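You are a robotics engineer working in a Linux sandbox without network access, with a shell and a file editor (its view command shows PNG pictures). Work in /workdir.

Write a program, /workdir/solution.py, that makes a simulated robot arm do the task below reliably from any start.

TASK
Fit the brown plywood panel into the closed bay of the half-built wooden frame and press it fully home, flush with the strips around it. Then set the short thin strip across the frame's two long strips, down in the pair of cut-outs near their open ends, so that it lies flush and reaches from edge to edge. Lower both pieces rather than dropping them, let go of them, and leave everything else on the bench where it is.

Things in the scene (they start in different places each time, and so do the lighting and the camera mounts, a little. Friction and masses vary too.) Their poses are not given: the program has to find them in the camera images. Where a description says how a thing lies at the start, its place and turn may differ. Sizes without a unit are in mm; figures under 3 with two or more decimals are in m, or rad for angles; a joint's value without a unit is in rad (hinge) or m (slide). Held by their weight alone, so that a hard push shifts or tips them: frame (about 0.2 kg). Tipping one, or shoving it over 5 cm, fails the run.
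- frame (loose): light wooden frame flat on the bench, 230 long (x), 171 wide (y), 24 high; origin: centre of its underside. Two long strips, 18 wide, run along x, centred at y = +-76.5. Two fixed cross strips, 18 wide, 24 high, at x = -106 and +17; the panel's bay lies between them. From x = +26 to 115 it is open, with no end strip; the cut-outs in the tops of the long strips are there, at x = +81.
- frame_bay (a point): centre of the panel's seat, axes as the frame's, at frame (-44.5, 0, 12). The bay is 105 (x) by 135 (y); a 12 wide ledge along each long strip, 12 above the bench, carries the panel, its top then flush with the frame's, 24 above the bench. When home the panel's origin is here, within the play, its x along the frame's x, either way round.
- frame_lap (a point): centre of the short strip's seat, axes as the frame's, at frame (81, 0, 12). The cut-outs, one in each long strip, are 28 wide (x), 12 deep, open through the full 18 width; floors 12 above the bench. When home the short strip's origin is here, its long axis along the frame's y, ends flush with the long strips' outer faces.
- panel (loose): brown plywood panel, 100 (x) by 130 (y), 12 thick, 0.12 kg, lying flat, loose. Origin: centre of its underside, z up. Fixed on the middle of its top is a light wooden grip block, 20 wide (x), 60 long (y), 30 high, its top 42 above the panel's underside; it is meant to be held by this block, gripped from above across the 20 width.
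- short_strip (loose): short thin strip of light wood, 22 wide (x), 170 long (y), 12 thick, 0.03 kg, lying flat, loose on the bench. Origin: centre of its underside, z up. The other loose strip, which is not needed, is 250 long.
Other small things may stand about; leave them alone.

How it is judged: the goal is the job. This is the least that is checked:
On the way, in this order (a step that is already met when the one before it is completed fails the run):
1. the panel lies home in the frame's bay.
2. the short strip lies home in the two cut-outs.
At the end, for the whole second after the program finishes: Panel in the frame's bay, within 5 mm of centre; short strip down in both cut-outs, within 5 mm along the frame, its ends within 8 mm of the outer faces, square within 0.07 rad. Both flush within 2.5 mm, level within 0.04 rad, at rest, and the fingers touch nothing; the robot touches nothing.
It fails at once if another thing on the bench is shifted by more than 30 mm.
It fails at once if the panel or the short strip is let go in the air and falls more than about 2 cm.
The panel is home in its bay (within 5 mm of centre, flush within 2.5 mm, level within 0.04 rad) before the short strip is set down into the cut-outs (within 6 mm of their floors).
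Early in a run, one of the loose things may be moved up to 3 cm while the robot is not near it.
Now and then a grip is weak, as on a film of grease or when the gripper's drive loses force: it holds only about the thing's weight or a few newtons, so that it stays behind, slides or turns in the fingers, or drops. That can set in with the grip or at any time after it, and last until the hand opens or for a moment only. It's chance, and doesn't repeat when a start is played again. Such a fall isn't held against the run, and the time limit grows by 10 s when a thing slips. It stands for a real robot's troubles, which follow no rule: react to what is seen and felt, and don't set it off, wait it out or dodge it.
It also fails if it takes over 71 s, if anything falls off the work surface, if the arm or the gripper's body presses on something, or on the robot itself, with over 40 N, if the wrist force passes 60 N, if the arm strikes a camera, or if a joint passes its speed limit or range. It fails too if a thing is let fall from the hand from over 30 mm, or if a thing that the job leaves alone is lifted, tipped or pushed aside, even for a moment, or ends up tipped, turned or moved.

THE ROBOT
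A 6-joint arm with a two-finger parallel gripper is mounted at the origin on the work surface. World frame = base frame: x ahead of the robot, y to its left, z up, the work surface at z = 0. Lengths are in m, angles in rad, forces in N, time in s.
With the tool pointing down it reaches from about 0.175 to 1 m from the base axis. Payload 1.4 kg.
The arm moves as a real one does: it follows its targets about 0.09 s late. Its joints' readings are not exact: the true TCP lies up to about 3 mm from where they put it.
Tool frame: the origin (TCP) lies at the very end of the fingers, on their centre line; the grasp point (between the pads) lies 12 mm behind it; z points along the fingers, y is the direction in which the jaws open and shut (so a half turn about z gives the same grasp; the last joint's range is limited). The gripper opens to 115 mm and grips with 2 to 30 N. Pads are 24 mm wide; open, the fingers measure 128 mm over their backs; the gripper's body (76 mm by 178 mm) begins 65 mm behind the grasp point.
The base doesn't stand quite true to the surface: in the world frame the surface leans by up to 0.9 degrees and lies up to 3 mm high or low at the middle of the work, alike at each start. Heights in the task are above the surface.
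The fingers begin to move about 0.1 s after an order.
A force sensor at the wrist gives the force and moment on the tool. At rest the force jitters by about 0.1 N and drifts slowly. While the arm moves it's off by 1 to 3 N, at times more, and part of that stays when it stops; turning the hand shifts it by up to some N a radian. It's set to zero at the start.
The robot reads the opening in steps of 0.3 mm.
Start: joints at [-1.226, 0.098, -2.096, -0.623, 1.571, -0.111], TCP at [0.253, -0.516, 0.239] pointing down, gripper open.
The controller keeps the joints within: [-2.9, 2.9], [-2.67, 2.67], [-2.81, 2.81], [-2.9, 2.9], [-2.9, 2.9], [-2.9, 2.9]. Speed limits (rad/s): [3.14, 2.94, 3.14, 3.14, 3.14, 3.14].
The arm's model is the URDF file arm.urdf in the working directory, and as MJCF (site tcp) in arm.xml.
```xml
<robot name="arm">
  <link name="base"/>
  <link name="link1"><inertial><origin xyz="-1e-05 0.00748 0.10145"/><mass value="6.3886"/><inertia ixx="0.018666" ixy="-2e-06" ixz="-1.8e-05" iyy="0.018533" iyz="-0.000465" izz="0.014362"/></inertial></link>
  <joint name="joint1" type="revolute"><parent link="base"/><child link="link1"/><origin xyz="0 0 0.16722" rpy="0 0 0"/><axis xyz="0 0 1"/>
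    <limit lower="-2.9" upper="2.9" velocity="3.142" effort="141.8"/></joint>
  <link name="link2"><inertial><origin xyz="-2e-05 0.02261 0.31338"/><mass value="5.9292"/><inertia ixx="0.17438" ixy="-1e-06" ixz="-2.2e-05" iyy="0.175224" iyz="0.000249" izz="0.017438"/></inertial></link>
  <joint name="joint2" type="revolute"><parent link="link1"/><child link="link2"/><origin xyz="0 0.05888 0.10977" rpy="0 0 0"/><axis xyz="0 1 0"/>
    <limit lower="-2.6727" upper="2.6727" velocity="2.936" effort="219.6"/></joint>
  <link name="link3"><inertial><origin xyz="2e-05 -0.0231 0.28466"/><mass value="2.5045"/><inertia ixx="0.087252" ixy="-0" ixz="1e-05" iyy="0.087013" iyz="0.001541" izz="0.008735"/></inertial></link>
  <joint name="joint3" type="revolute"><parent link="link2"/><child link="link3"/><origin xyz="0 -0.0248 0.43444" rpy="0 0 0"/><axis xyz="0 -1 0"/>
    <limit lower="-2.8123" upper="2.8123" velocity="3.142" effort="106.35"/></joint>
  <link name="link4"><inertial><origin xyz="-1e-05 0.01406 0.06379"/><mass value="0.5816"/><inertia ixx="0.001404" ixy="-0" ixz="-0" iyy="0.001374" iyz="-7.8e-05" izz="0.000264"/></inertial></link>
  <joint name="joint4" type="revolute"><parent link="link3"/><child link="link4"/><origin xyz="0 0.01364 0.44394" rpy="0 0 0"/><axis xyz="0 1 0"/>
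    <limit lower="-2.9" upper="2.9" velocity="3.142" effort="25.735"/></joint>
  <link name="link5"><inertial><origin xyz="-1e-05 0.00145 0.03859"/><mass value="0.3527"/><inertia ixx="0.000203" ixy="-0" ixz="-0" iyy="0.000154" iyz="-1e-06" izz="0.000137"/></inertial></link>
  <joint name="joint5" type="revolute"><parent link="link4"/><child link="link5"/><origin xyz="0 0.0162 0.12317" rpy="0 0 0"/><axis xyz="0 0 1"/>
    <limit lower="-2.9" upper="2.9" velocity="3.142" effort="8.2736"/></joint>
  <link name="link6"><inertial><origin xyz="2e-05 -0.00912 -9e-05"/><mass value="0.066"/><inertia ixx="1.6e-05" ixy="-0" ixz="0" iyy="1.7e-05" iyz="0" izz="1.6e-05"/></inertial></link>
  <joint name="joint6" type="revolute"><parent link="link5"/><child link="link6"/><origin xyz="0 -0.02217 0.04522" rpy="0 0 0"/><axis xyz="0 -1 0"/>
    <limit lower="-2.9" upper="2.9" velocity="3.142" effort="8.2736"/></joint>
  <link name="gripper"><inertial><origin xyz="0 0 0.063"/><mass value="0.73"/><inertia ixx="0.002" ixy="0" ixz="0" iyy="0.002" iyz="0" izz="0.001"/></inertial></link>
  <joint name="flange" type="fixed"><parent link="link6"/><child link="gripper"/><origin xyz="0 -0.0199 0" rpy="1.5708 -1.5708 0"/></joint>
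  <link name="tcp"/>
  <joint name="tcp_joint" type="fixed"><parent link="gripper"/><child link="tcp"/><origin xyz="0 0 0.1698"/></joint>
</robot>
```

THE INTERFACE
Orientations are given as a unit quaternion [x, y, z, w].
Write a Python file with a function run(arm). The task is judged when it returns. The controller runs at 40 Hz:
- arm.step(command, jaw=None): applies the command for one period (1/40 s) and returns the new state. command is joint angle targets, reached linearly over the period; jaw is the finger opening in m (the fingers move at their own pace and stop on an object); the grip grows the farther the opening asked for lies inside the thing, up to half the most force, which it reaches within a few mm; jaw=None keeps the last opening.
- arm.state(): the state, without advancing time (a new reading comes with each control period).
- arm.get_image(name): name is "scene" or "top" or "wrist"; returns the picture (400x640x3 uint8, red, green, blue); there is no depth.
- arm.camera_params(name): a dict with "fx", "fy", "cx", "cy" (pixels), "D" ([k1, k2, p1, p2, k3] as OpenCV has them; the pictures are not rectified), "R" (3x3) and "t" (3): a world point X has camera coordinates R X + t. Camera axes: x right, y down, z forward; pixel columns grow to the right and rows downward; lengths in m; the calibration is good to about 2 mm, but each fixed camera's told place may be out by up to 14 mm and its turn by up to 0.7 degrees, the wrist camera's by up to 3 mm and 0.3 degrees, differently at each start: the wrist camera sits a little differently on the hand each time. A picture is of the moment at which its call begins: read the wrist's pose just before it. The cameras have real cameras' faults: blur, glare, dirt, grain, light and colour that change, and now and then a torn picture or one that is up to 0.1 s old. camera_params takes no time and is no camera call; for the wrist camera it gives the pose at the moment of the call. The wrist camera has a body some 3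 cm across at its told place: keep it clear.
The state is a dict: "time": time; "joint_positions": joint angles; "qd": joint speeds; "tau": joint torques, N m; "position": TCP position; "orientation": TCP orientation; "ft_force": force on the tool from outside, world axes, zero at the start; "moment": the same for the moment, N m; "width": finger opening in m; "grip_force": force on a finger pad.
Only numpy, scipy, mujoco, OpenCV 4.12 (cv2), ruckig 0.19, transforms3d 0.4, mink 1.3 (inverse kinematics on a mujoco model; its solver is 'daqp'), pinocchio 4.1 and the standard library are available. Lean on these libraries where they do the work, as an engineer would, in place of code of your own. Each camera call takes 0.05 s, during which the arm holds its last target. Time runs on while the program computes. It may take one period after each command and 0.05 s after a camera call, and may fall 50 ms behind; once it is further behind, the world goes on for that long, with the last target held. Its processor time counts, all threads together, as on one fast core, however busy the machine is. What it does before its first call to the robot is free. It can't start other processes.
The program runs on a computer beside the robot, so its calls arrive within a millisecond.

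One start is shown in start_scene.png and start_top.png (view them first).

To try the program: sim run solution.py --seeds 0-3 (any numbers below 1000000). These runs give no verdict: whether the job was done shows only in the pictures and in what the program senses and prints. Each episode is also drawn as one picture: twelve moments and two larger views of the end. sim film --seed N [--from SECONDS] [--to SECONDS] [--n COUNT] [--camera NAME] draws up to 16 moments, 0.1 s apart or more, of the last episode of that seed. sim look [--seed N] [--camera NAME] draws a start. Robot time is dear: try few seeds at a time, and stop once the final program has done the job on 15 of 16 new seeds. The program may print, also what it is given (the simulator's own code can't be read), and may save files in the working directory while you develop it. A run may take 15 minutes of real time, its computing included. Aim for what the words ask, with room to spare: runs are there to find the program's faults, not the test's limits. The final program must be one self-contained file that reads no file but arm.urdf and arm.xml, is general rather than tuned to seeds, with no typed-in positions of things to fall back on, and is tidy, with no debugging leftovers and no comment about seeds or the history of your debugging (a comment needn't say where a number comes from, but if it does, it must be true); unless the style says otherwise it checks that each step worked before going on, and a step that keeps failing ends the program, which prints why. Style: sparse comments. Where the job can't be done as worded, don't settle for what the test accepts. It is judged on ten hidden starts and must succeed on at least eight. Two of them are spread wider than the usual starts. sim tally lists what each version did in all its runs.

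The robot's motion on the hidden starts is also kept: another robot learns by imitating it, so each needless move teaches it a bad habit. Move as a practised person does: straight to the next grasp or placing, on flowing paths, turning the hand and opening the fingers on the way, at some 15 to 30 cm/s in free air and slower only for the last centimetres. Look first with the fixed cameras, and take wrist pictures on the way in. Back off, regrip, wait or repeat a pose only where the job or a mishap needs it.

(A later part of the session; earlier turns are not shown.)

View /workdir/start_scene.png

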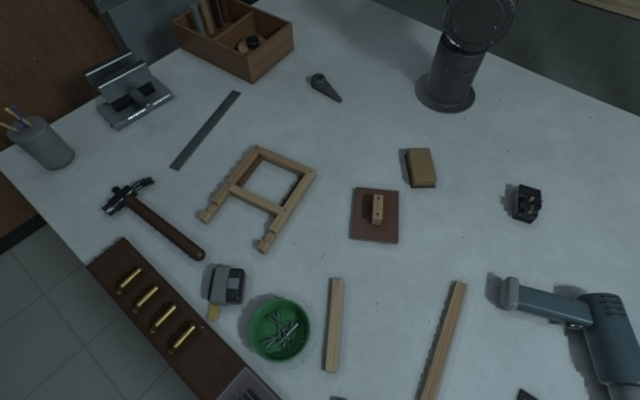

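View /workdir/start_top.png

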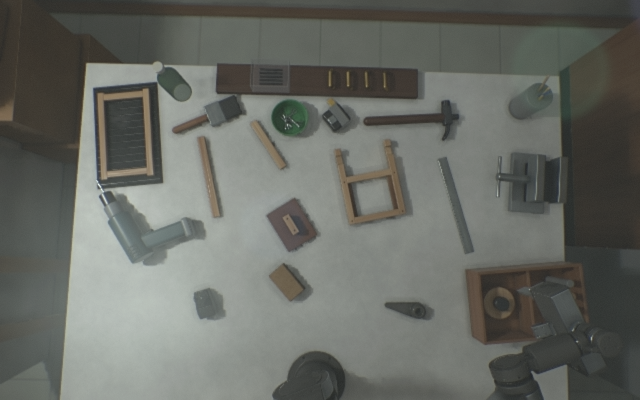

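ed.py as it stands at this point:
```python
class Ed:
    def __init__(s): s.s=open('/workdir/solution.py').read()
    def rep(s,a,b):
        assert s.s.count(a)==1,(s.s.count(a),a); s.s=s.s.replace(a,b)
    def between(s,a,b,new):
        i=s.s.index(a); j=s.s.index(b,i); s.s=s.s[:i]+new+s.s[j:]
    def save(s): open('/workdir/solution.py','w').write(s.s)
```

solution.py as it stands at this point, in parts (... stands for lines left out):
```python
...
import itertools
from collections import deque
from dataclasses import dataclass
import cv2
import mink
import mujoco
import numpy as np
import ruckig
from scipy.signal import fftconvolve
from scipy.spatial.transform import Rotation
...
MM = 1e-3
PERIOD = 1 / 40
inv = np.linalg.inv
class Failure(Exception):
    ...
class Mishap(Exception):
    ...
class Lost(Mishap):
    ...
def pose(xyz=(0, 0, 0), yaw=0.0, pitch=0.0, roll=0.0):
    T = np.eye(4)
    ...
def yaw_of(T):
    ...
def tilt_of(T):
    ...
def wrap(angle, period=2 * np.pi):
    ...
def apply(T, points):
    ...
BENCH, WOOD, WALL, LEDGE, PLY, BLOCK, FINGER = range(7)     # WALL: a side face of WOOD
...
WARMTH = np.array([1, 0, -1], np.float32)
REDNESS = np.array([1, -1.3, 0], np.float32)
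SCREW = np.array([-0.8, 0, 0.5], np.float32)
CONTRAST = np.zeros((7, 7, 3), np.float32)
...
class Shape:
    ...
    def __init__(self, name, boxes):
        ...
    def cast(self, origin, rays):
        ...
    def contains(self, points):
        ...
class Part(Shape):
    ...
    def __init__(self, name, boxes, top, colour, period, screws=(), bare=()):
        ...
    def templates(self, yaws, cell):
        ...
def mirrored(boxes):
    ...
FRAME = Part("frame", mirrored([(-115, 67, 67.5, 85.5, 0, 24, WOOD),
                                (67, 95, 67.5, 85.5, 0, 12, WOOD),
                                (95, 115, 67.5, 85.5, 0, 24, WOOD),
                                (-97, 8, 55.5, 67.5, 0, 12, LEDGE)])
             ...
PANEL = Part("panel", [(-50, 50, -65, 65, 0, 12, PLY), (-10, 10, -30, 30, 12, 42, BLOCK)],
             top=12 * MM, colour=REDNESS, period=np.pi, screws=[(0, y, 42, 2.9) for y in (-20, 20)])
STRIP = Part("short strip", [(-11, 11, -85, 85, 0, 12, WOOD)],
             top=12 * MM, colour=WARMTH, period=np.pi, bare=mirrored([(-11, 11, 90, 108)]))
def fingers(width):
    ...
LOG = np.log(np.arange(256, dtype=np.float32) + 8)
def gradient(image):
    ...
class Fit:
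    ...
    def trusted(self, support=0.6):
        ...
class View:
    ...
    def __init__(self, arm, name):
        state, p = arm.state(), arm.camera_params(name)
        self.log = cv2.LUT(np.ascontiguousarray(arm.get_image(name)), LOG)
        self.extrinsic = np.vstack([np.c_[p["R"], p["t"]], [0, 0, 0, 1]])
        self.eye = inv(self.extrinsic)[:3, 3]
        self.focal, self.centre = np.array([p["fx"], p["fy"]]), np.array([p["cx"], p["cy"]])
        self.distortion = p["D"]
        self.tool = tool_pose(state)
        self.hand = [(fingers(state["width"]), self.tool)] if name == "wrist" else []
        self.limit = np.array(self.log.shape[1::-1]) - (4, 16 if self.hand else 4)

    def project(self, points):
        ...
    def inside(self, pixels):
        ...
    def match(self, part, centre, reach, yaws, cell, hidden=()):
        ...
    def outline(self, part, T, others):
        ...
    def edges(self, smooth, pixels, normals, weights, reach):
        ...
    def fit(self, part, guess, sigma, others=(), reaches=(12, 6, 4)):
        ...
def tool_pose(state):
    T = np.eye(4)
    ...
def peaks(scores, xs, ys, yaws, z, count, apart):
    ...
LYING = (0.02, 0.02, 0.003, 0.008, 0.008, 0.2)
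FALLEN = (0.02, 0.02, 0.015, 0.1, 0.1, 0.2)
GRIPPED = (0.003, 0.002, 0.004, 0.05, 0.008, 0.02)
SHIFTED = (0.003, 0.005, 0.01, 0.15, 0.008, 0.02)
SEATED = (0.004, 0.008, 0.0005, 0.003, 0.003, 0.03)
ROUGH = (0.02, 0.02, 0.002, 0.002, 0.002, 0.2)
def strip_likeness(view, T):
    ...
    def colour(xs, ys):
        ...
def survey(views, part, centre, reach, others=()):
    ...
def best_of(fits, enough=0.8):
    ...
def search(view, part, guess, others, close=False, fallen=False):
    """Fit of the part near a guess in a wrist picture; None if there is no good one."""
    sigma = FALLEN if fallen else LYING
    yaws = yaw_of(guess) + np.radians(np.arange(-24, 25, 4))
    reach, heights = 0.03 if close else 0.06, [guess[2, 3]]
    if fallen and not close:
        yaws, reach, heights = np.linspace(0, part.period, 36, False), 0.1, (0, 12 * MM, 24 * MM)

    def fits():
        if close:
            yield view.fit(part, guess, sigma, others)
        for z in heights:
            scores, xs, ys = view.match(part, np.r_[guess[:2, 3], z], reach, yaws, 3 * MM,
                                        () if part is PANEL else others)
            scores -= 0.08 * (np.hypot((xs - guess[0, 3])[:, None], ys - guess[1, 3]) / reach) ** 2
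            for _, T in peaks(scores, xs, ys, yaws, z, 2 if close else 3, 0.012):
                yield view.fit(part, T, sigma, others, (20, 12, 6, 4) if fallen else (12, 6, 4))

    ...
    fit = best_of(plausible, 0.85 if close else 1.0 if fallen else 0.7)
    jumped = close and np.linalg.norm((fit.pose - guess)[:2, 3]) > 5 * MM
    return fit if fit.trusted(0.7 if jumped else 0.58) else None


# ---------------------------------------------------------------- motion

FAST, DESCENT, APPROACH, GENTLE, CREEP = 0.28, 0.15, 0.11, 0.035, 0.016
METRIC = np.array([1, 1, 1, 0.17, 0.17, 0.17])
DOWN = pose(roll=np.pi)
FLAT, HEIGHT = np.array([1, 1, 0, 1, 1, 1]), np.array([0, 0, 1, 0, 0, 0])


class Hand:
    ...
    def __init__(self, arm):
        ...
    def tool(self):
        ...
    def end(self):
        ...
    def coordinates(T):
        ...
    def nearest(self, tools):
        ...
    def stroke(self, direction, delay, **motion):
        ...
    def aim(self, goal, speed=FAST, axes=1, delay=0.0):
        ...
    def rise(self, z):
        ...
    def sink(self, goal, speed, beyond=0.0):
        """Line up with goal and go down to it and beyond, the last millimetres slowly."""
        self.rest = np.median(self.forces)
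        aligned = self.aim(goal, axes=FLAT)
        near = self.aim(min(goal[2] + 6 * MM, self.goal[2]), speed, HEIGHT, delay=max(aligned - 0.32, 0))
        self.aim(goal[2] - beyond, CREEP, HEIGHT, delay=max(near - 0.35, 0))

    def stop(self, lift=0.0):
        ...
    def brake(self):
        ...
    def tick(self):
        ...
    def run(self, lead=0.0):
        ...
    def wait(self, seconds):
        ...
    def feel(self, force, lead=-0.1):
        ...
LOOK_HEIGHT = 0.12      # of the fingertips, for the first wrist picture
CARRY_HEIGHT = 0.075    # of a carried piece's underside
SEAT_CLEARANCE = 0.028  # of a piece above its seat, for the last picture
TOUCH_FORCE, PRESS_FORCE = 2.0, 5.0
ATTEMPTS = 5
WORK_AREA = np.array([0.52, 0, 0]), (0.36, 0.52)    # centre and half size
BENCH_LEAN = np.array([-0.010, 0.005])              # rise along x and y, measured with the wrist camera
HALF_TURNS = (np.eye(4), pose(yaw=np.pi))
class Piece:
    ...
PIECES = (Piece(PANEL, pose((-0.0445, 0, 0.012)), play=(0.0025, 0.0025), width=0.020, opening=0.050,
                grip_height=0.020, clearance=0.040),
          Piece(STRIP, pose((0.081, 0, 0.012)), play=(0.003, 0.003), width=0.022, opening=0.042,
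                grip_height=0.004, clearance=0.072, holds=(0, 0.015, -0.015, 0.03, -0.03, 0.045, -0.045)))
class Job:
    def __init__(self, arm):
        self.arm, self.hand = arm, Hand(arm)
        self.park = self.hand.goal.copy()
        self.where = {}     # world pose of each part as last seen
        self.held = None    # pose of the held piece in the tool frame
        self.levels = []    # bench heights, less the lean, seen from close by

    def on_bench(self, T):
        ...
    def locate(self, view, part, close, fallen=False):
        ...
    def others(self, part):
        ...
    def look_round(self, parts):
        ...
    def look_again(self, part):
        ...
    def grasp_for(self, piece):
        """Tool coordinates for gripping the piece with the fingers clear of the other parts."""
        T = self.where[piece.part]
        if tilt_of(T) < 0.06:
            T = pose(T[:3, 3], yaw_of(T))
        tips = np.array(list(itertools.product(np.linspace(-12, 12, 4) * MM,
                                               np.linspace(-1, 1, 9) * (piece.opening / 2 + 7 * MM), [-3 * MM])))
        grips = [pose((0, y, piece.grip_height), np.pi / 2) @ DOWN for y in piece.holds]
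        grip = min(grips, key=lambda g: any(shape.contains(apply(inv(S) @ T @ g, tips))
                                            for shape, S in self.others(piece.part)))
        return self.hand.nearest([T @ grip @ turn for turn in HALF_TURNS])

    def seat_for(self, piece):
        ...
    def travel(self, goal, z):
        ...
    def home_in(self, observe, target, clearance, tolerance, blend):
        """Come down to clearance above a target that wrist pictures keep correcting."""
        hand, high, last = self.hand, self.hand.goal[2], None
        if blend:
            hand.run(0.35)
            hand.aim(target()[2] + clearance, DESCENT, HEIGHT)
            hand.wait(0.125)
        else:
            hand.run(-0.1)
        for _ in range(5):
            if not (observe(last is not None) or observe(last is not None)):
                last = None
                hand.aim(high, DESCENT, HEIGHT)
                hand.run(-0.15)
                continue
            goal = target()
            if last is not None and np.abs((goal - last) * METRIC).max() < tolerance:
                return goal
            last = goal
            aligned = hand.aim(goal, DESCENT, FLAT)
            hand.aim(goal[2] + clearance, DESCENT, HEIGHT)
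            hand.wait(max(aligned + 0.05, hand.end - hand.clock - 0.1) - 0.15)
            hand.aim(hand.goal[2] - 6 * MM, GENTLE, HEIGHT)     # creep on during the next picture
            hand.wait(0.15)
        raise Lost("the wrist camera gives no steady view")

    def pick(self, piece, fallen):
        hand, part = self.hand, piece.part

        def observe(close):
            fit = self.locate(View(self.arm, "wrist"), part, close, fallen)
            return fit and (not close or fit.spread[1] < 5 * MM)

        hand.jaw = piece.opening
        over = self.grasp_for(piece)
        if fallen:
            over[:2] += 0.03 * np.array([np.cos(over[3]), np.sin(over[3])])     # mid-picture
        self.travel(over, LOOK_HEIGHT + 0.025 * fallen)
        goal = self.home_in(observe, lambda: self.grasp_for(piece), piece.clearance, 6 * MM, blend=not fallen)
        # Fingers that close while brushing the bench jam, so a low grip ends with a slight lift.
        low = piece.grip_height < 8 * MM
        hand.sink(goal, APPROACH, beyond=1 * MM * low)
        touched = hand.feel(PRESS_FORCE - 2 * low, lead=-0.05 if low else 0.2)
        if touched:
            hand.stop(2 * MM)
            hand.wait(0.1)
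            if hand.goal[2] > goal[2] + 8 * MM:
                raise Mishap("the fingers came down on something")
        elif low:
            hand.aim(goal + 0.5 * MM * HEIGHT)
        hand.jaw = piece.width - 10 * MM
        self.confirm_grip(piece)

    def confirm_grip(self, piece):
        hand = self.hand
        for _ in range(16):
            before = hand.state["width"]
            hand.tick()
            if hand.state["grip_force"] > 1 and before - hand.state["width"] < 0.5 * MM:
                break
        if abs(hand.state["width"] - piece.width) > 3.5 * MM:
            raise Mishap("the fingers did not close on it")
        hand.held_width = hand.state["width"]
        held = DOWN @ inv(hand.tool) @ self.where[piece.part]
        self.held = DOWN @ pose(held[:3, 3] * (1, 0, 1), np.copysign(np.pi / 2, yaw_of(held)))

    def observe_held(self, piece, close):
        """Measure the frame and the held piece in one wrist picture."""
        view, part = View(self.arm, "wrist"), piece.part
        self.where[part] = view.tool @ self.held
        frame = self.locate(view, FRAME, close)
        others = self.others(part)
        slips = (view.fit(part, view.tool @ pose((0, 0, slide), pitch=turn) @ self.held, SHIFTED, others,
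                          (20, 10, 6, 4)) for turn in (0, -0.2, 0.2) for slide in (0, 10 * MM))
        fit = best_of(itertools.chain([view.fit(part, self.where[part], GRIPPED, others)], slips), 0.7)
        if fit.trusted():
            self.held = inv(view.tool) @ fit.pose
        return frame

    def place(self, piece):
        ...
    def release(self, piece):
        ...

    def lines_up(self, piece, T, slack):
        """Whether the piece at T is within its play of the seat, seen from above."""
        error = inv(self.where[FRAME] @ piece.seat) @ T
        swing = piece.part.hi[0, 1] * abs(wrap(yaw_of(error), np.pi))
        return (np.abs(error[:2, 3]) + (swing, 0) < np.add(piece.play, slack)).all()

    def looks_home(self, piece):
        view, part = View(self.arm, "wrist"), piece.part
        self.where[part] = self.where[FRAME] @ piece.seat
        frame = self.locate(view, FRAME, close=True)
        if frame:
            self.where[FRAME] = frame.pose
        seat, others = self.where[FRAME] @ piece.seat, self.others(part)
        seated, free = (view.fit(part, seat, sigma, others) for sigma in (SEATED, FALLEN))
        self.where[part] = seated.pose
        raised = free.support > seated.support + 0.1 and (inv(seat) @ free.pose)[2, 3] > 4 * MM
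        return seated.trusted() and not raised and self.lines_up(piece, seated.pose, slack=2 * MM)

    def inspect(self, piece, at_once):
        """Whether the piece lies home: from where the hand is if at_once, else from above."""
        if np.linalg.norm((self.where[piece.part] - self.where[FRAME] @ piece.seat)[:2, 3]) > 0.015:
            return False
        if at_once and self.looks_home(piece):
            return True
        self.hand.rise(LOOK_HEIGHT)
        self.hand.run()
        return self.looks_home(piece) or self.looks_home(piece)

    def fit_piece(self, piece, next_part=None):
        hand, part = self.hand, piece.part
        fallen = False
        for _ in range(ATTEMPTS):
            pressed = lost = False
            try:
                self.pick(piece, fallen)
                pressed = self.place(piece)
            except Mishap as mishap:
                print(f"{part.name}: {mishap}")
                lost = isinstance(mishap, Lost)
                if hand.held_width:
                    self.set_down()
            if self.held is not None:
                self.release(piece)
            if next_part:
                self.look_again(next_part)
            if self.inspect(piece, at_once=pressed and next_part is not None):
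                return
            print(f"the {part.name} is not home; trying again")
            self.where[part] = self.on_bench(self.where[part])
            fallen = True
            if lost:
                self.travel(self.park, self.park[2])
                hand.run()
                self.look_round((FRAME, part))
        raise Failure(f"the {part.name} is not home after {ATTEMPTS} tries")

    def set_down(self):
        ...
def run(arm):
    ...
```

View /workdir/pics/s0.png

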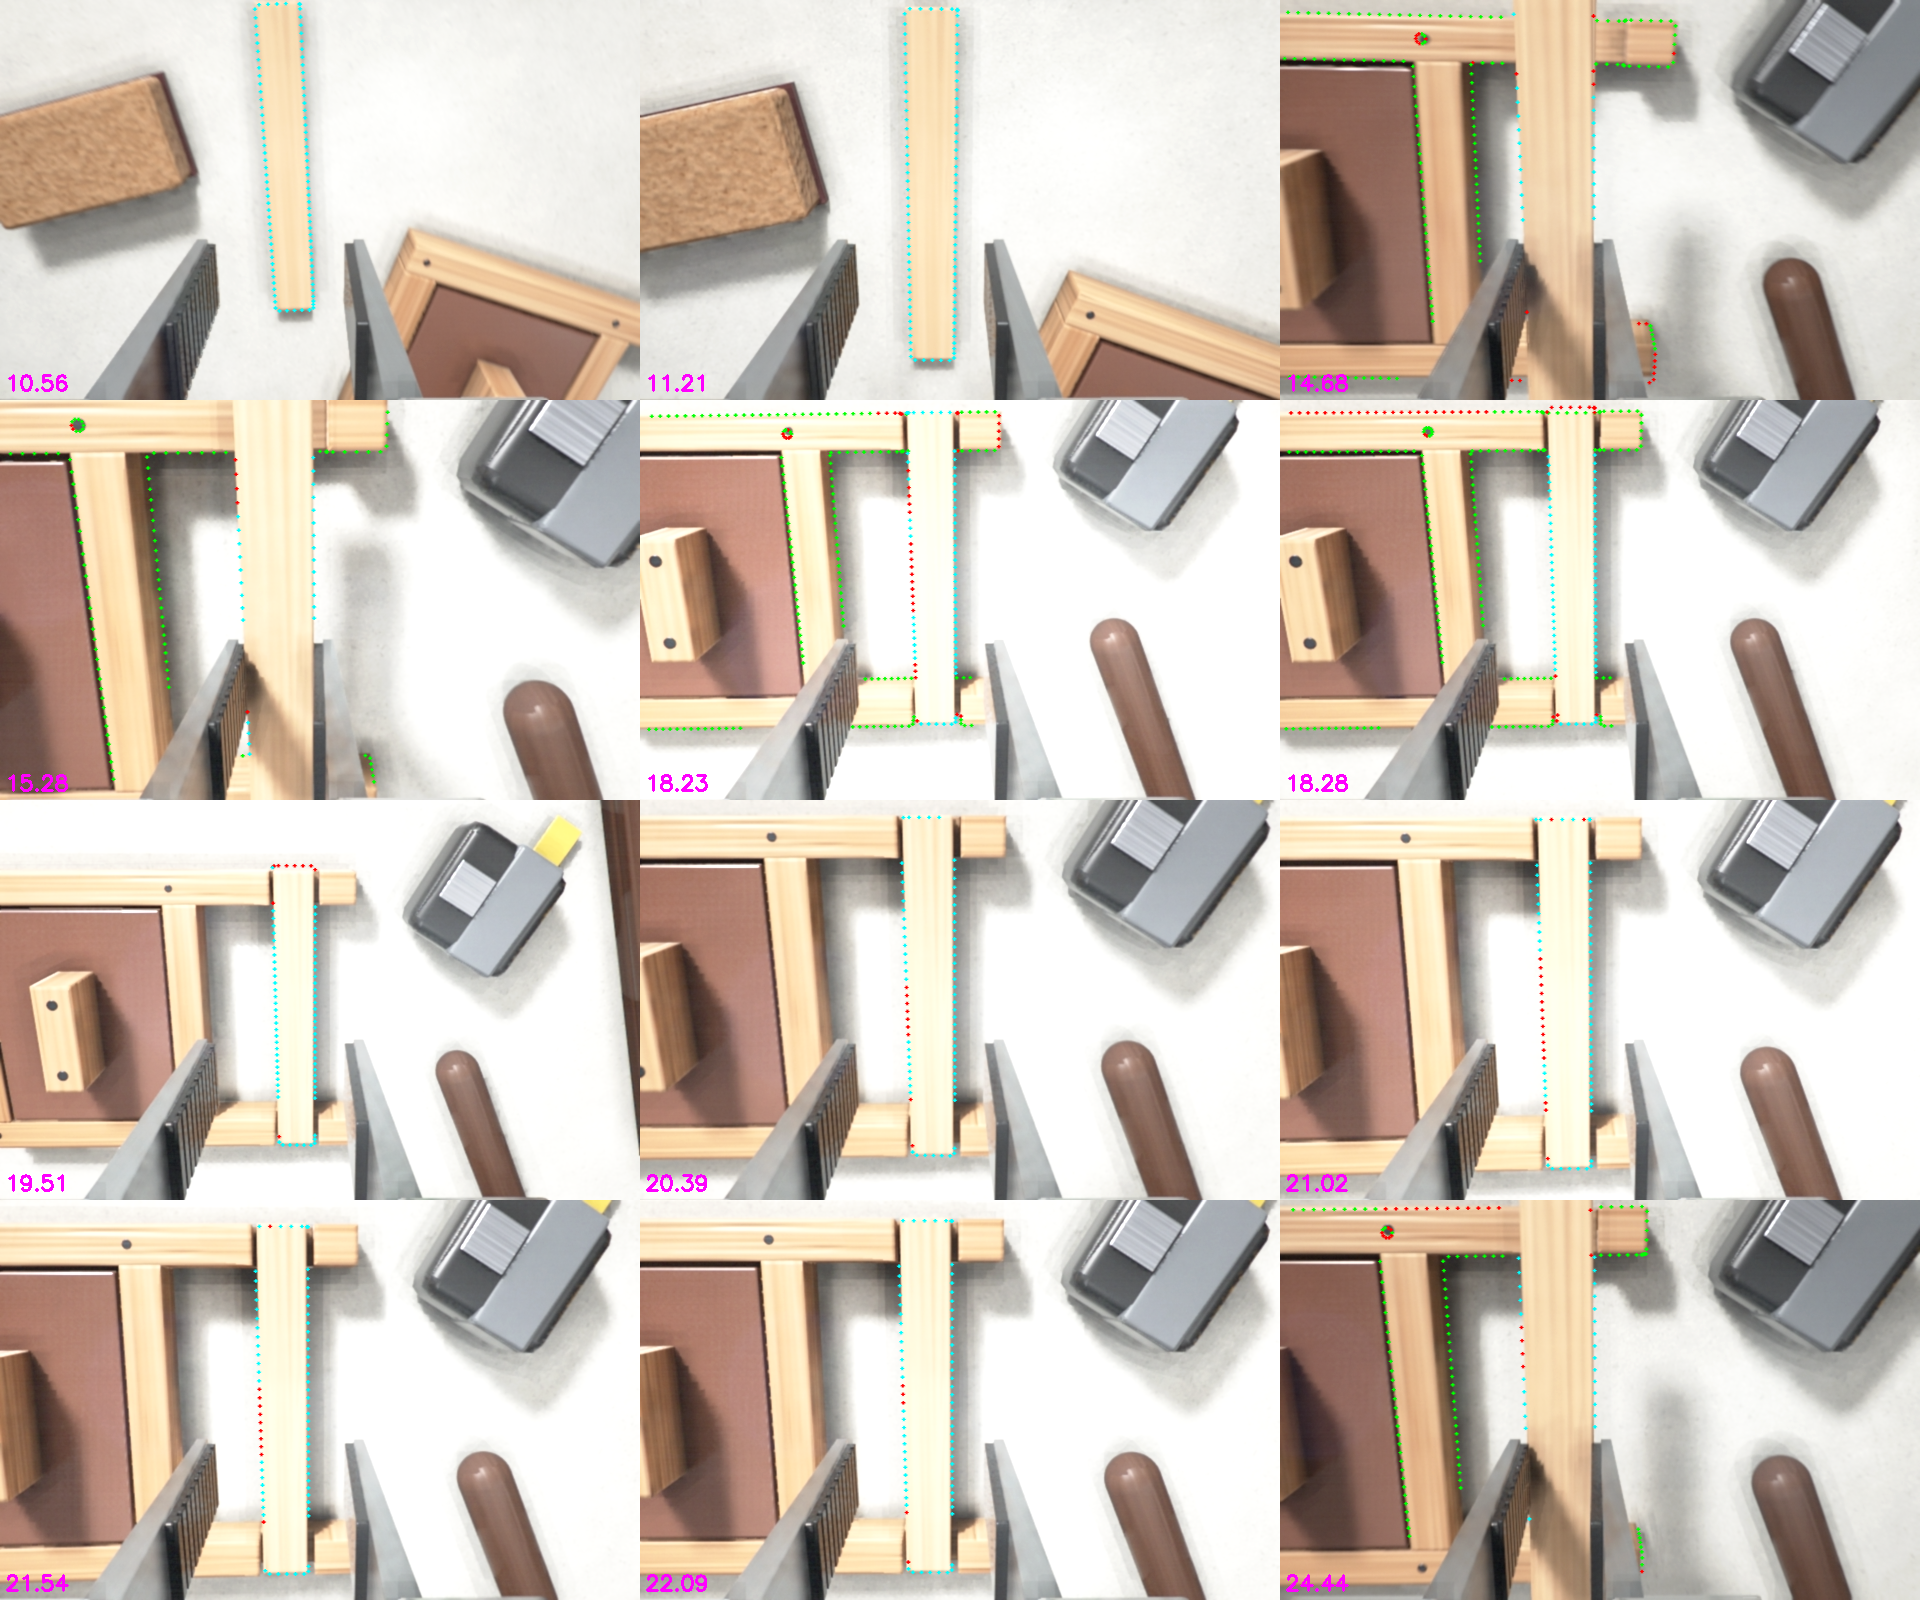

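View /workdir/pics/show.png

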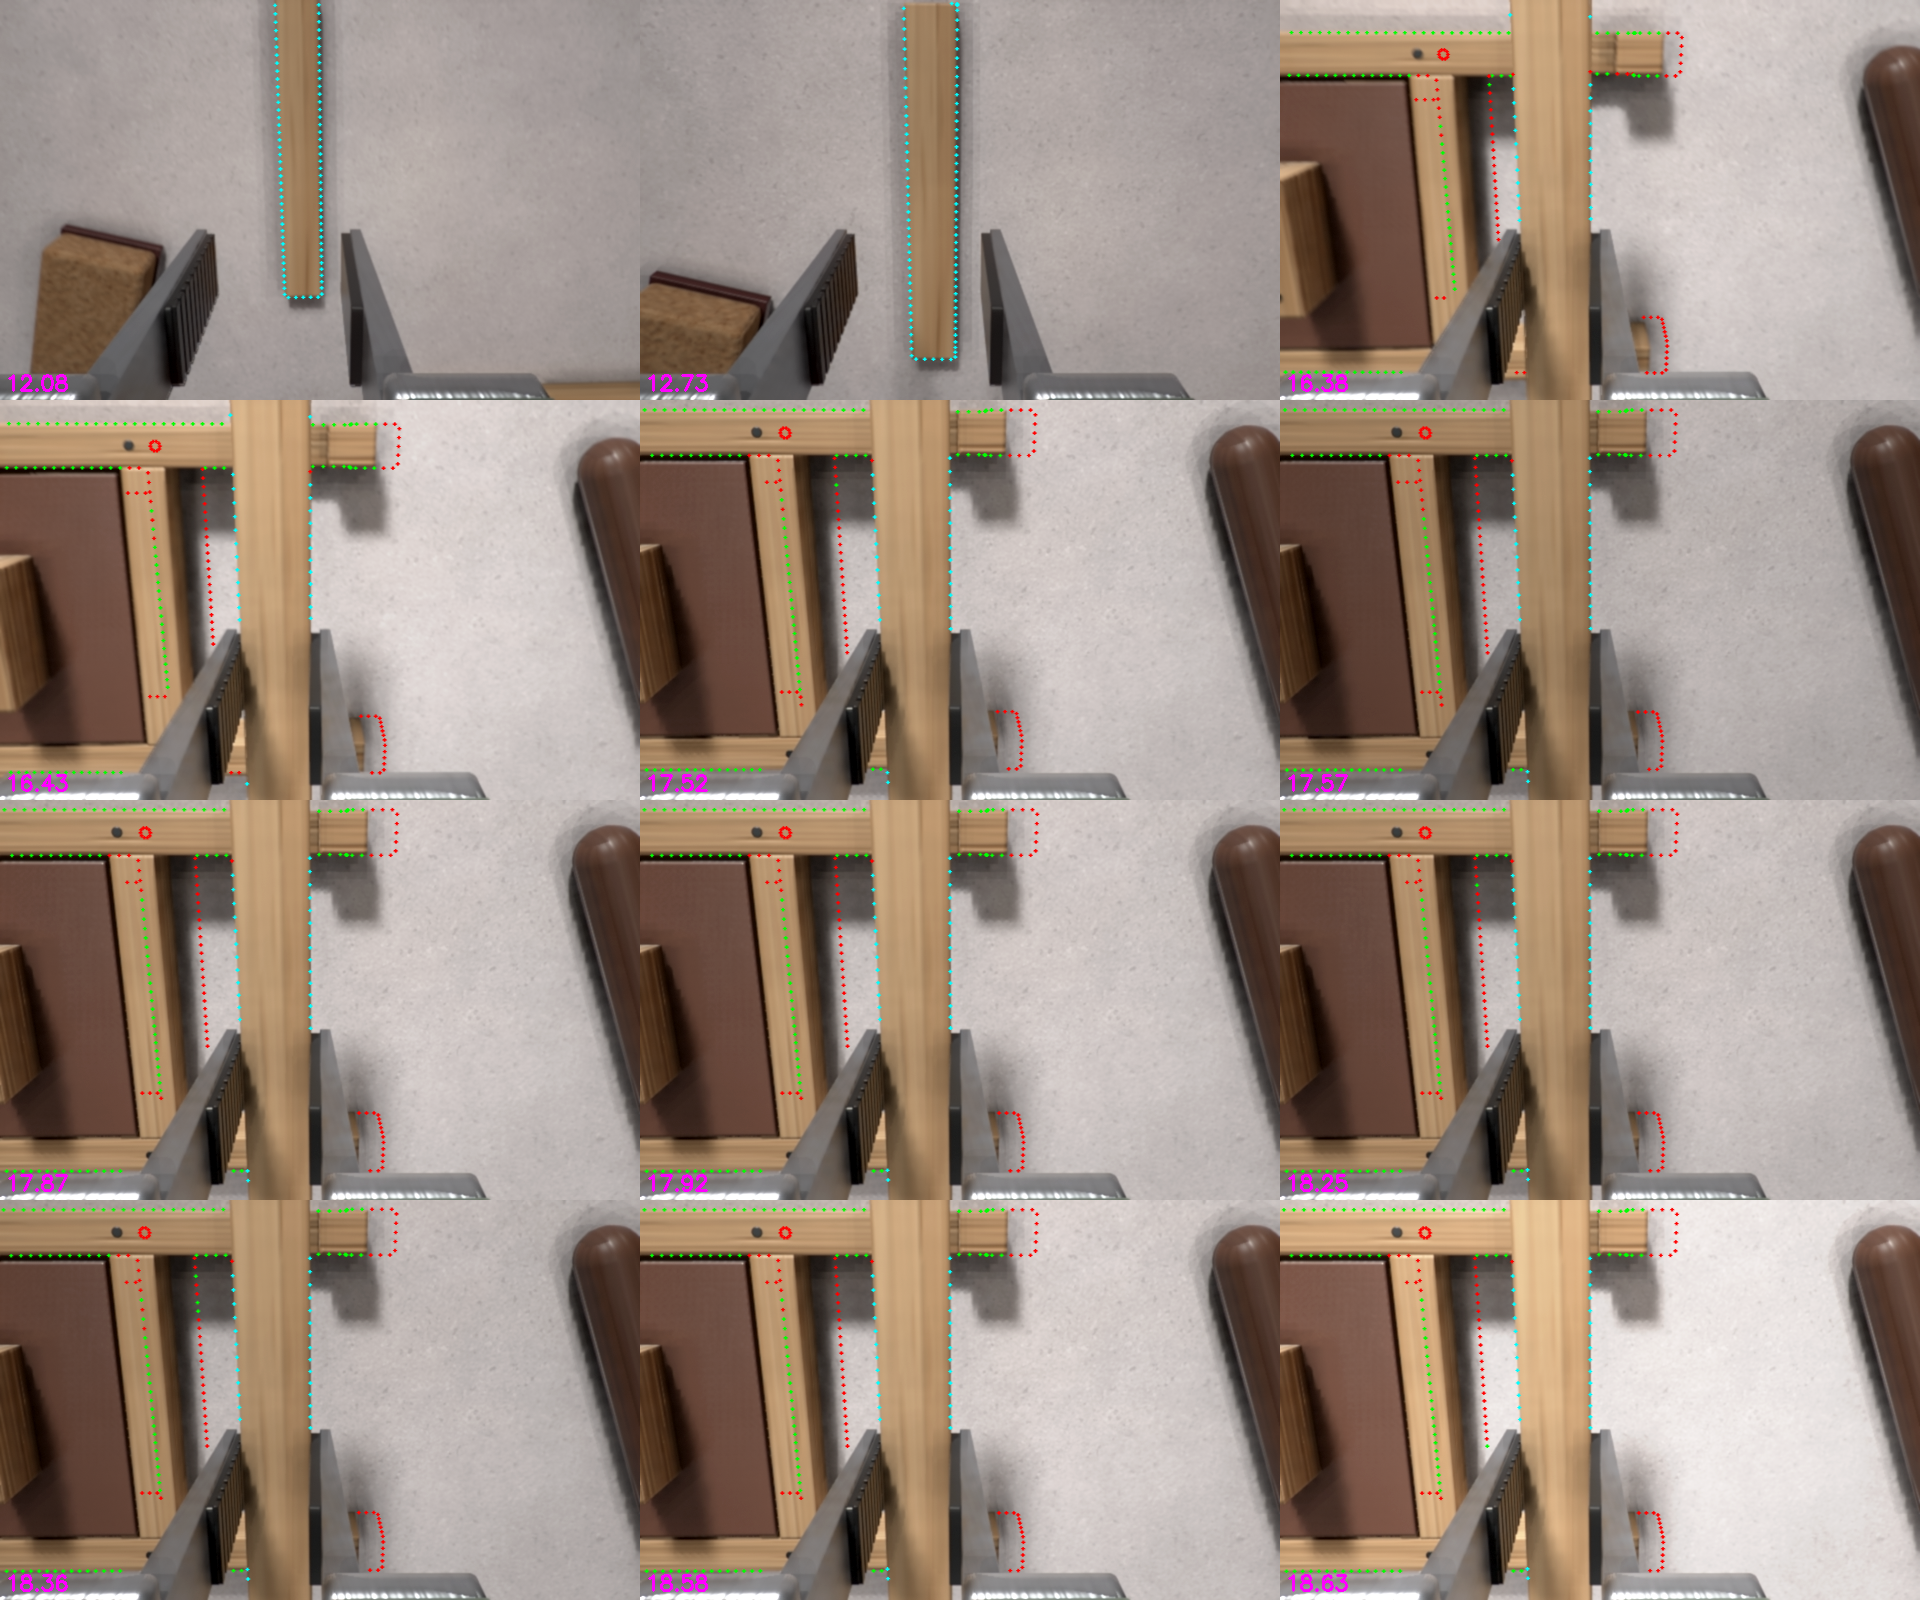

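```bash
cd /workdir; python - <<'E'
from ed import Ed
e=Ed(); rep=e.rep; between=e.between
between("    def fits():\n        if close:","    jumped =",'''    def starts():
        if close or fallen or part is FRAME:
            yield guess
        for z in heights:
            scores, xs, ys = view.match(part, np.r_[guess[:2, 3], z], reach, yaws, 3 * MM,
                                        () if part is PANEL else others)
            scores -= 0.08 * (np.hypot((xs - guess[0, 3])[:, None], ys - guess[1, 3]) / reach) ** 2
            for rank, (_, T) in enumerate(peaks(scores, xs, ys, yaws, z, 2 if close else 3, 0.012)):
                yield T
                if part is FRAME and rank == 0:     # side faces widen its outline
                    yield from (T @ pose((x, 0, 0)) for x in (-11 * MM, 11 * MM))

    fits = (view.fit(part, T, sigma, others, (20, 12, 6, 4) if fallen else (14, 7, 4)) for T in starts())
    plausible = (fit for fit in fits if fallen or abs(fit.pose[2, 3] - guess[2, 3]) < 10 * MM)
    fit = best_of(plausible, 1.0 if fallen and not close else 0.82 if close else 0.72)
''')
rep("(4, 16 if self.hand else 4)","(4, 24 if self.hand else 4)")
rep("        raised = free.support > seated.support + 0.1 and (inv(seat) @ free.pose)[2, 3] > 4 * MM\n        return seated.trusted() and not raised and self.lines_up(piece, seated.pose, slack=2 * MM)",
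'''        raised = (free.trusted(seated.support + 0.1)
                  and (inv(seat) @ free.pose)[2, 3] > 3 * MM + 2 * free.spread[2])
        return (seated.trusted(0.55 if pressed else 0.65) and not raised
                and self.lines_up(piece, seated.pose, slack=2 * MM if pressed else 0.5 * MM))''')
rep("def looks_home(self, piece):","def looks_home(self, piece, pressed):")
rep("def inspect(self, piece, at_once):","def inspect(self, piece, pressed, at_once):")
rep("if at_once and self.looks_home(piece):","if at_once and self.looks_home(piece, pressed):")
rep("return self.looks_home(piece) or self.looks_home(piece)","return any(self.looks_home(piece, pressed) for _ in range(2))")
rep("self.inspect(piece, at_once=","self.inspect(piece, pressed, at_once=")
rep("if not (observe(last is not None) or observe(last is not None)):","if not any(observe(last is not None) for _ in range(2)):")
rep("np.abs((goal - last) * METRIC).max()","np.abs((goal - last) * METRIC * (FLAT + HEIGHT / 2)).max()")
rep("        if tilt_of(T) < 0.06:\n            T = pose","        if tilt_of(T) < (0.2 if piece.part is STRIP else 0.06):\n            T = pose")
rep('''        hand.sink(goal, APPROACH, beyond=1 * MM * low)
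''','''        hand.sink(goal, APPROACH, beyond=low * (7 * MM if fallen else 1 * MM))
''')
rep("            hand.aim(goal + 0.5 * MM * HEIGHT)\n","            hand.rise(hand.goal[2] + 1.5 * MM)\n")
rep("CREEP = 0.28, 0.15, 0.11, 0.035, 0.016","CREEP = 0.28, 0.15, 0.11, 0.035, 0.018")
rep("goal[2] + 6 * MM, self.goal[2])","goal[2] + 5 * MM, self.goal[2])")
rep('''        self.levels = []''','''        self.gripped = None  # that pose when the fingers closed
        self.levels = []''')
rep("        self.held = DOWN @ pose(held[:3, 3] * (1, 0, 1), np.copysign(np.pi / 2, yaw_of(held)))","        self.held = self.gripped = DOWN @ pose(held[:3, 3] * (1, 0, 1), np.copysign(np.pi / 2, yaw_of(held)))")
rep("pitch=turn) @ self.held, SHIFTED","pitch=turn) @ self.gripped, SHIFTED")
rep("[view.fit(part, self.where[part], GRIPPED, others)]","[view.fit(part, view.tool @ self.gripped, GRIPPED, others)]")
e.save()
E
cat > bench.py <<'E'
import sys,pickle,glob,time
from solution import *
from multiprocessing import Pool
np.set_printoptions(precision=1,suppress=True,linewidth=190)
class Fake:
    def __init__(s,st,p,im): s.a=(st,p,im)
    def state(s): return s.a[0]
    def camera_params(s,n): return s.a[1]
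    def get_image(s,n): return s.a[2]
P={p.name:p for p in(FRAME,PANEL,STRIP)}
def one(fn):
  rng=np.random.default_rng(0); r=pickle.load(open(fn,'rb')); out=[]
  for i,(n,st,p,im) in enumerate(r['shots']):
    if n!='wrist' or st['position'][2]<.065: continue
    b={}
    for f in sorted([f for f in r['fits'] if f[0]==i],key=lambda f:f[3]*f[4]): b[f[1]]=f
    f=b.get('frame') or list(b.values())[0]
    if f[3]<.72 or f[2][2,3]>.006 or (f[1]!='frame' and st['position'][2]<.1): continue
    v=View(Fake(st,p,im),n); oth=[(P[a],T) for a,T in f[5]]; T=f[2]
    for k in range(4):
        a=rng.uniform(0,7); d=rng.uniform(0,.042); g=pose((T[0,3]+d*np.cos(a),T[1,3]+d*np.sin(a),0),yaw_of(T)+rng.uniform(-.15,.15))
        t=time.time(); s=search(v,P[f[1]],g,oth); t=time.time()-t
        e=None if s is None else (inv(T)@s.pose)[:2,3]*1e3
        out.append((f[1],'none' if s is None else 'ok' if np.abs(e).max()<4 else 'WRONG',t))
        if out[-1][1]!='ok': print(fn,'%.2f'%st['time'],f[1],e,s and round(s.support,2),'true %.2f'%f[3])
  return out
if __name__=='__main__':
  from collections import Counter
  o=sum(Pool(4).map(one,sorted(glob.glob('data/r_*'))),[]); print(Counter(x[:2] for x in o),np.percentile([x[2] for x in o],[50,90,100])*1e3)
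E
OMP_NUM_THREADS=1 OPENBLAS_NUM_THREADS=1 python bench.py
```

```text
data/r_1324645338.pkl 17.75 frame None None true 0.84
Counter({('frame', 'ok'): 227, ('panel', 'ok'): 60, ('short strip', 'ok'): 52, ('frame', 'none'): 1}) [ 72.1 128.1 174.3]
```

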